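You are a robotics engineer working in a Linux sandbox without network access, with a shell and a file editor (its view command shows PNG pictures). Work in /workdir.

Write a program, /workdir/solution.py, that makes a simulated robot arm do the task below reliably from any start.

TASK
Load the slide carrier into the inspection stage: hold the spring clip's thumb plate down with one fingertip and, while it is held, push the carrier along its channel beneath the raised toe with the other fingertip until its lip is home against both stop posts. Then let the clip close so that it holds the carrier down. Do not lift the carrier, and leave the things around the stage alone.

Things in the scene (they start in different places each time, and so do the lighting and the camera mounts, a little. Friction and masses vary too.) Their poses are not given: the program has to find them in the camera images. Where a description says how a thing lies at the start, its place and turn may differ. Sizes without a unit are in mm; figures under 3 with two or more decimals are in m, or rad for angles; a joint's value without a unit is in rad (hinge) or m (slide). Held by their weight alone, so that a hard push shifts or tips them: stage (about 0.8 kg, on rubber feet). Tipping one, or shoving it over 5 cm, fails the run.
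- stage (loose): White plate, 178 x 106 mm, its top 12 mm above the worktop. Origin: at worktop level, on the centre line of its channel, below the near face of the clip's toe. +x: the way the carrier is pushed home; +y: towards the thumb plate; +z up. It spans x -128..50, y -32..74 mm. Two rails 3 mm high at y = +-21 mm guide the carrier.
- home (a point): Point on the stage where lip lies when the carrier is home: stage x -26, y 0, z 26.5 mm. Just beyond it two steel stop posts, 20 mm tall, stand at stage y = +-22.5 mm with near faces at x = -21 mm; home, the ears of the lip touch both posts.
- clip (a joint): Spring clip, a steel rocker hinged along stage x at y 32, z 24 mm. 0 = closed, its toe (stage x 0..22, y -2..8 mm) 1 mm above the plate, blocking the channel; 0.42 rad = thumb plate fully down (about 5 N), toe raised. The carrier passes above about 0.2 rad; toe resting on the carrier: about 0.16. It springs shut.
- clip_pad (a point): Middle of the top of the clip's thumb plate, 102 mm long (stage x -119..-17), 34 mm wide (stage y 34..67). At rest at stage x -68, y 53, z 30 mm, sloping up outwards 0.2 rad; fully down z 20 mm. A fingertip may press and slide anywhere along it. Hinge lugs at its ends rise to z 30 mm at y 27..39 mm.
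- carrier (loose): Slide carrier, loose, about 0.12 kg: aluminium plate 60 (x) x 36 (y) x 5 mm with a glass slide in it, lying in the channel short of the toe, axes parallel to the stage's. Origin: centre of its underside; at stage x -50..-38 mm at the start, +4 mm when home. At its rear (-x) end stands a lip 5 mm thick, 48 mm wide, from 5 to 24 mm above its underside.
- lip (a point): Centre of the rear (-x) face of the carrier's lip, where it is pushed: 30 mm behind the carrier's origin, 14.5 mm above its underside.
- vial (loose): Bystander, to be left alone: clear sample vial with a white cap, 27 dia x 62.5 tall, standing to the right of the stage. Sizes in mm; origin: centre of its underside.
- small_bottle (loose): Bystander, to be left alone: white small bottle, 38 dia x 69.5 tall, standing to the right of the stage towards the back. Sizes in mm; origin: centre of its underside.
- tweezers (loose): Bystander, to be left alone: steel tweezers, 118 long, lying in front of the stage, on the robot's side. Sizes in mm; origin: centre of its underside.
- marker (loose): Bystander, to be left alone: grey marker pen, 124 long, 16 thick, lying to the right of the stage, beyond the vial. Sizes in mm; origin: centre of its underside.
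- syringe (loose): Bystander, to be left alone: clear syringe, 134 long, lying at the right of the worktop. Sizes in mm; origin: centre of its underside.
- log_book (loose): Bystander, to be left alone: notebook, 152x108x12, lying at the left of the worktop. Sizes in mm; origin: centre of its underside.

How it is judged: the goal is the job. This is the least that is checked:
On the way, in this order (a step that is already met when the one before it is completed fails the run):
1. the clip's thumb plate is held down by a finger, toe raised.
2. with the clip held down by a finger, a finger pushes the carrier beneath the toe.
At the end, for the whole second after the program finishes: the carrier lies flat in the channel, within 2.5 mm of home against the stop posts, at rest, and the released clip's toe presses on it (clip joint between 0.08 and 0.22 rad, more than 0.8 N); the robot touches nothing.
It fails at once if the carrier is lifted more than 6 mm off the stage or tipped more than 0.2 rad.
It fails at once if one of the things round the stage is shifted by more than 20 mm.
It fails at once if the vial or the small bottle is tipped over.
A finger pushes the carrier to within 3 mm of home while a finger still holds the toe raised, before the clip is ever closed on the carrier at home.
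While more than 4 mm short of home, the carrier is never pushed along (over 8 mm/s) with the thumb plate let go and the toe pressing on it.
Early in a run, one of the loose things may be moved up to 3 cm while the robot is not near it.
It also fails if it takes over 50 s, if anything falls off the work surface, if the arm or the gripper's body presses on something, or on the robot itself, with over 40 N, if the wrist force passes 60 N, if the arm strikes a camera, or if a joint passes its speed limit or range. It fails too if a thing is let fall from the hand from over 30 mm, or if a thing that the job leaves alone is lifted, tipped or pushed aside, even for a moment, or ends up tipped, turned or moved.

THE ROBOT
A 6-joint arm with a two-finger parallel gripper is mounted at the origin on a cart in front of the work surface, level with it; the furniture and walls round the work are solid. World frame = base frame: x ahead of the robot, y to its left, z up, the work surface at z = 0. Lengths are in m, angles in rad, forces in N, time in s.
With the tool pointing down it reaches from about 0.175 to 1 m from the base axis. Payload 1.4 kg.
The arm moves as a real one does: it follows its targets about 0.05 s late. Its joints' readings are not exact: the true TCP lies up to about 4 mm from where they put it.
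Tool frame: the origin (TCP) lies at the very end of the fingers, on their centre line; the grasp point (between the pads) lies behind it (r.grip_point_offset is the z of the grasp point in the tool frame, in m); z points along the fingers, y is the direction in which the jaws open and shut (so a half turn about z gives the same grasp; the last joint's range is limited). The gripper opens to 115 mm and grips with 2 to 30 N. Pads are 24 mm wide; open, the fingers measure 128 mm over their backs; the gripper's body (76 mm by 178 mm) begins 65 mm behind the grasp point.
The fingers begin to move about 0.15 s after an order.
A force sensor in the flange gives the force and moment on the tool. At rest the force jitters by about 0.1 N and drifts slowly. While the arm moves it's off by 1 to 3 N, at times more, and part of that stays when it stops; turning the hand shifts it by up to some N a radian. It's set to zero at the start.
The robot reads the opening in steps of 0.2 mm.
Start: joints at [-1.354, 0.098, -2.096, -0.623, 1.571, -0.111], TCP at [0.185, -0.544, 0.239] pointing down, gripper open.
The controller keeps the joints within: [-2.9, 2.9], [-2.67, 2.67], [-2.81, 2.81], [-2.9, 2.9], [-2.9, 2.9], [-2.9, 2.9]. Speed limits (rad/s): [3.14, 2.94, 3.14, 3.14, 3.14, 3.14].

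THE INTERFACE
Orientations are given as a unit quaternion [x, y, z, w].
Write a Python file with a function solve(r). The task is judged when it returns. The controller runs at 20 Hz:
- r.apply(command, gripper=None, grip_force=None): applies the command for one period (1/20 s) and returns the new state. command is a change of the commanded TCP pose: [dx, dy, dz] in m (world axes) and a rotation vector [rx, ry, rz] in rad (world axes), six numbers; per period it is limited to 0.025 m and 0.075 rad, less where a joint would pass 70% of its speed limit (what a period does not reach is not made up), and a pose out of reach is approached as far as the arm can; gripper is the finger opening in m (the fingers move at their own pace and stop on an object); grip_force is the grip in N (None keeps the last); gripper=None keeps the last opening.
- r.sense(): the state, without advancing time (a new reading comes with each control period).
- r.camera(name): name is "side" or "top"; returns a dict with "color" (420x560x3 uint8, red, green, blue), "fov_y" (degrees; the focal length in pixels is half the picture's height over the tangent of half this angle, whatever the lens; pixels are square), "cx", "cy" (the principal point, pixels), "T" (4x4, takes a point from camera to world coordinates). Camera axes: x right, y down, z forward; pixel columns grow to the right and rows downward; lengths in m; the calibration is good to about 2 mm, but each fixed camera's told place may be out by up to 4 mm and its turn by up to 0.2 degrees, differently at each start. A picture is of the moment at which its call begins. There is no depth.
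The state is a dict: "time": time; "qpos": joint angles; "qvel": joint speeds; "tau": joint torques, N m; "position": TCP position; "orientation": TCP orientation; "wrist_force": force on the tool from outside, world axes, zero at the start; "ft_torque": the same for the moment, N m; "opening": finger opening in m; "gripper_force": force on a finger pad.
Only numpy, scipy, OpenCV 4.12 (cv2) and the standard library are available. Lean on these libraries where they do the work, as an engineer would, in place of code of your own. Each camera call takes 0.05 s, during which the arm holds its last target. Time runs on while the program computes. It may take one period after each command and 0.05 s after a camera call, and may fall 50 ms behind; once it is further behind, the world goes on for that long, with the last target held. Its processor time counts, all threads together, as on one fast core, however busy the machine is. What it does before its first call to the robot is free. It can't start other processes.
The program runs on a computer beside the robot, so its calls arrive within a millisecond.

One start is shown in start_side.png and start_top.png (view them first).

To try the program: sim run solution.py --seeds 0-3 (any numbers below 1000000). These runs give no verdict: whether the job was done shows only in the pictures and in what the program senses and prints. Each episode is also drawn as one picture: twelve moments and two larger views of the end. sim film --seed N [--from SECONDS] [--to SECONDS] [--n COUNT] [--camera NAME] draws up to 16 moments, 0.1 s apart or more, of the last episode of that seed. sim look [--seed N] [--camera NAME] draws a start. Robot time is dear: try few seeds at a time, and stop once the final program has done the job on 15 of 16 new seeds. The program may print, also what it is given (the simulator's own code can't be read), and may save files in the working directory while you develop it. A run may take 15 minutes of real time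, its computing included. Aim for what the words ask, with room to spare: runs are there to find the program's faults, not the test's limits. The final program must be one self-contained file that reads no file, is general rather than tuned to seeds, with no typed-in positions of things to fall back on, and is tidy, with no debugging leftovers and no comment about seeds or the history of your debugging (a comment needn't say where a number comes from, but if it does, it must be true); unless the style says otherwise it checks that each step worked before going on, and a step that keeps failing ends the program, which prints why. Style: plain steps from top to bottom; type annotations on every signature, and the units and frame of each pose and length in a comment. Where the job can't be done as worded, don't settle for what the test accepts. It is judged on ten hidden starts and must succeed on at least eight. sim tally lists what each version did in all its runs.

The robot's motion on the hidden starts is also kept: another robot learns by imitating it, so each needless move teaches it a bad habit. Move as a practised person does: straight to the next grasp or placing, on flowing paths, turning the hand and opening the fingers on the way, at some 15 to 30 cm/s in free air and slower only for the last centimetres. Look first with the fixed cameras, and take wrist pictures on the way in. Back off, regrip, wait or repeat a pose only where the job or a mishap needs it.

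View /workdir/start_side.png

View /workdir/start_top.png

```bash
cd /workdir; ls -la; sim --help; sim run --help; sim look --help; sim film --help; python3 -c "import cv2,scipy,numpy;print(cv2.__version__,scipy.__version__,numpy.__version__)"; nproc
```

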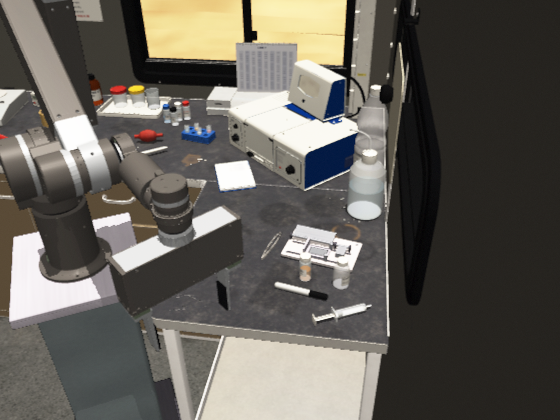

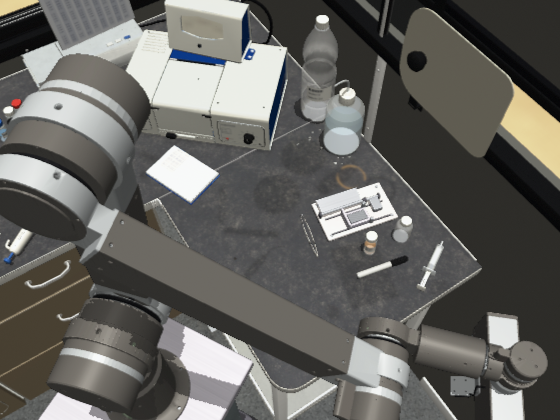

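```text
total 620
drwxr-xr-x  3 agent agent   4096 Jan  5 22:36 .
drwxr-xr-x 23 root  root    4096 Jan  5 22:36 ..
drwxr-xr-x  2 agent agent   4096 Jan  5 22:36 pics
-rw-r--r--  1 agent agent 310100 Jan  1  1970 start_side.png
-rw-r--r--  1 agent agent 308607 Jan  1  1970 start_top.png
usage: sim [-h] {run,look,film,tally} ...

positional arguments:
  {run,look,film,tally}

options:
  -h, --help            show this help message and exit
usage: sim run [-h] [--seeds SEEDS] [--film] program

positional arguments:
  program

options:
  -h, --help     show this help message and exit
  --seeds SEEDS
  --film
usage: sim look [-h] [--seed SEED] [--camera CAMERA]

options:
  -h, --help       show this help message and exit
  --seed SEED
  --camera CAMERA
usage: sim film [-h] [--seed SEED] [--from START] [--to STOP] [--n N]
                [--camera CAMERA]

options:
  -h, --help       show this help message and exit
  --seed SEED
  --from START
  --to STOP
  --n N
  --camera CAMERA
4.12.0 1.16.1 2.3.5
4
```

```bash
cd /workdir; mkdir -p data; cat > grab.py <<'E'
import numpy as np, pickle, os, time
def solve(r):
    d={n:[r.camera(n) for _ in range(3)] for n in ("side","top")}
    d['s']=r.sense()
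    print(d['s'], r.grip_point_offset, [a for a in dir(r) if a[0]!='_'])
    for n in ("side","top"):
        print({k:v for k,v in d[n][0].items() if k!='color'})
    pickle.dump(d,open('data/g%d.pkl'%len(os.listdir('data')),'wb'))
E
sim run grab.py --seeds 0; ls data pics; sim look --seed 1 --camera top; sim look --seed 1; ls pics; sim tally
```

```text
seed 0: ran (1.6 s)
  peaks (forces smoothed over 0.04 s; joint_speed as a share of its limit): {'wrist_N': 0.02, 'joint_speed': 0.0}
  printed:
    {'time': 0.3, 'qpos': array([-1.35439969,  0.09858772, -2.09715736, -0.6224206 ,  1.57079702,
           -0.11140108]), 'qvel': array([-0.00025415,  0.00054489,  0.00023091, -0.00098334, -0.00017382,
            0.00026397]), 'tau': array([ 2.93477625e-03, -1.77111515e+01,  1.41443471e+01, -2.31992651e+00,
           -1.30330632e-03,  6.23644405e-03]), 'position': array([ 0.184954  , -0.54361386,  0.23729576]), 'orientation': array([ 0.81300574, -0.5822543 , -0.00093928, -0.00084596]), 'wrist_force': array([-0.15105699, -0.0024466 , -0.105825  ]), 'ft_torque': array([ 0.00958044, -0.00107911, -0.00066619]), 'gripper_force': 0.0, 'opening': 0.11505} -0.0115 ['Unreachable', 'apply', 'camera', 'grip_point_offset', 'sense']
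    {'fov_y': 43.85817493537764, 'cx': 274.9587832915155, 'cy': 212.24989142027087, 'T': array([[ 0.93490843, -0.21824501,  0.27984878,  0.11775697],
           [-0.35441952, -0.53362808,  0.7678723 , -1.07851148],
           [-0.01824913, -0.81707416, -0.57624368,  0.80732412],
           [ 0.        ,  0.        ,  0.        ,  1.        ]])}
    {'fov_y': 40.38672499683121, 'cx': 286.2128529189145, 'cy': 202.70957775645175, 'T': array([[ 0.47673699, -0.74687516,  0.46357237, -0.10711212],
           [-0.87904028, -0.40695351,  0.24834861, -0.37387866],
           [ 0.003167  , -0.52589575, -0.85054314,  1.1694242 ],
           [ 0.        ,  0.        ,  0.        ,  1.        ]])}
1 run
data:
g0.pkl

pics:
picture: /workdir/pics/look_1.png
picture: /workdir/pics/look_2.png
look_1.png
look_2.png
version 1, grab.py: 1 runs, on seeds 0; peak wrist force 0 N, highest fall 0 mm, largest shift of a thing to be left alone 0 mm
The program as it stands hasn't run.
```

```bash
cd /workdir; cat > v.py <<'E'
import pickle,cv2,numpy as np
d=pickle.load(open('data/g0.pkl','rb'))
a=d['side'][0]['color'][210:300,262:382];b=d['top'][0]['color'][168:258,295:415]
cv2.imwrite('z.png',np.vstack([cv2.resize(x[...,::-1],None,fx=9,fy=9,interpolation=cv2.INTER_CUBIC) for x in (a,b)]))
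print(np.std(d['top'][0]['color'].astype(float)-d['top'][1]['color']))
print(cv2.imread('pics/look_1.png').shape,cv2.imread('pics/look_2.png').shape)
E
python3 v.py
```

View /workdir/z.png

View /workdir/pics/look_1.png

View /workdir/pics/look_2.png

```text
0.6474678998611594
(420, 560, 3) (420, 560, 3)
```

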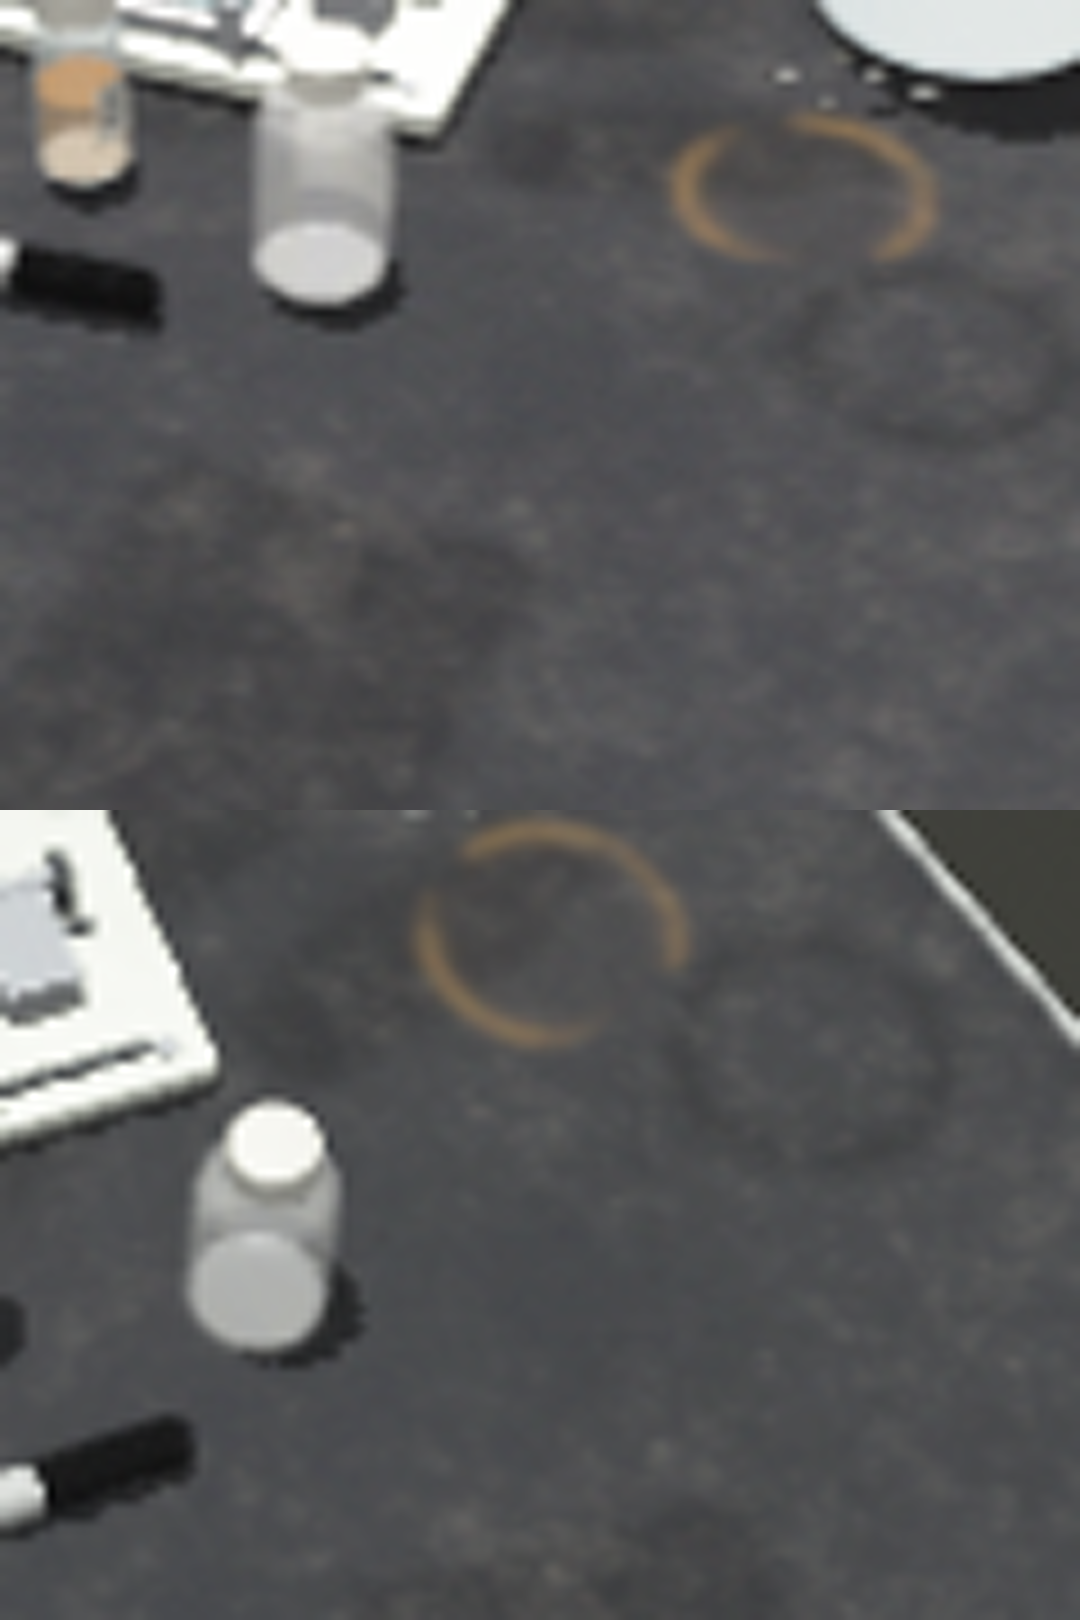

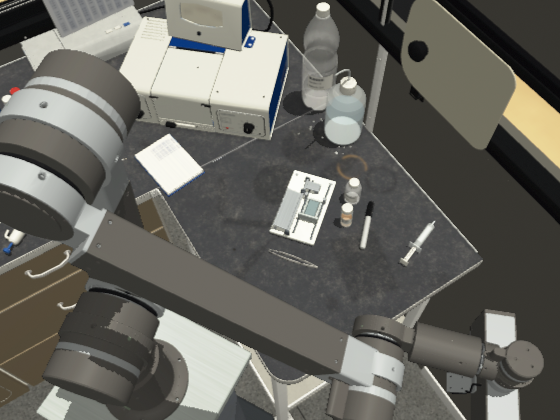

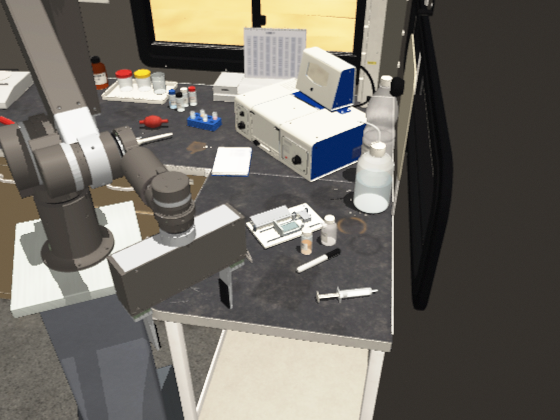

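```bash
cd /workdir; sed -i '/print/d;/for n in ("side","top"):$/d' grab.py; sim run grab.py --seeds 1-5 | grep seed; ls data; mkdir -p looks; for s in $(seq 0 23); do for c in top side; do f=$(sim look --seed $s --camera $c | cut -d' ' -f2); mv $f looks/${c}_$s.png; done; done
cat > v.py <<'E'
import pickle,cv2,numpy as np
for c,(y,x) in dict(top=(130,230),side=(160,205)).items():
    im=[cv2.resize(cv2.imread(f'looks/{c}_{s}.png')[y:y+160,x:x+200],None,fx=1.5,fy=1.5) for s in range(24)]
    cv2.imwrite(f'z{c}.png',np.vstack([np.hstack(im[i:i+6]) for i in range(0,24,6)]))
E
python3 v.py
```

View /workdir/ztop.png

View /workdir/zside.png

```text
seed 1: ran (1.6 s)
seed 2: ran (1.6 s)
seed 3: ran (1.6 s)
seed 4: ran (1.6 s)
seed 5: ran (1.6 s)
g0.pkl
g1.pkl
g2.pkl
g3.pkl
g4.pkl
g5.pkl
```

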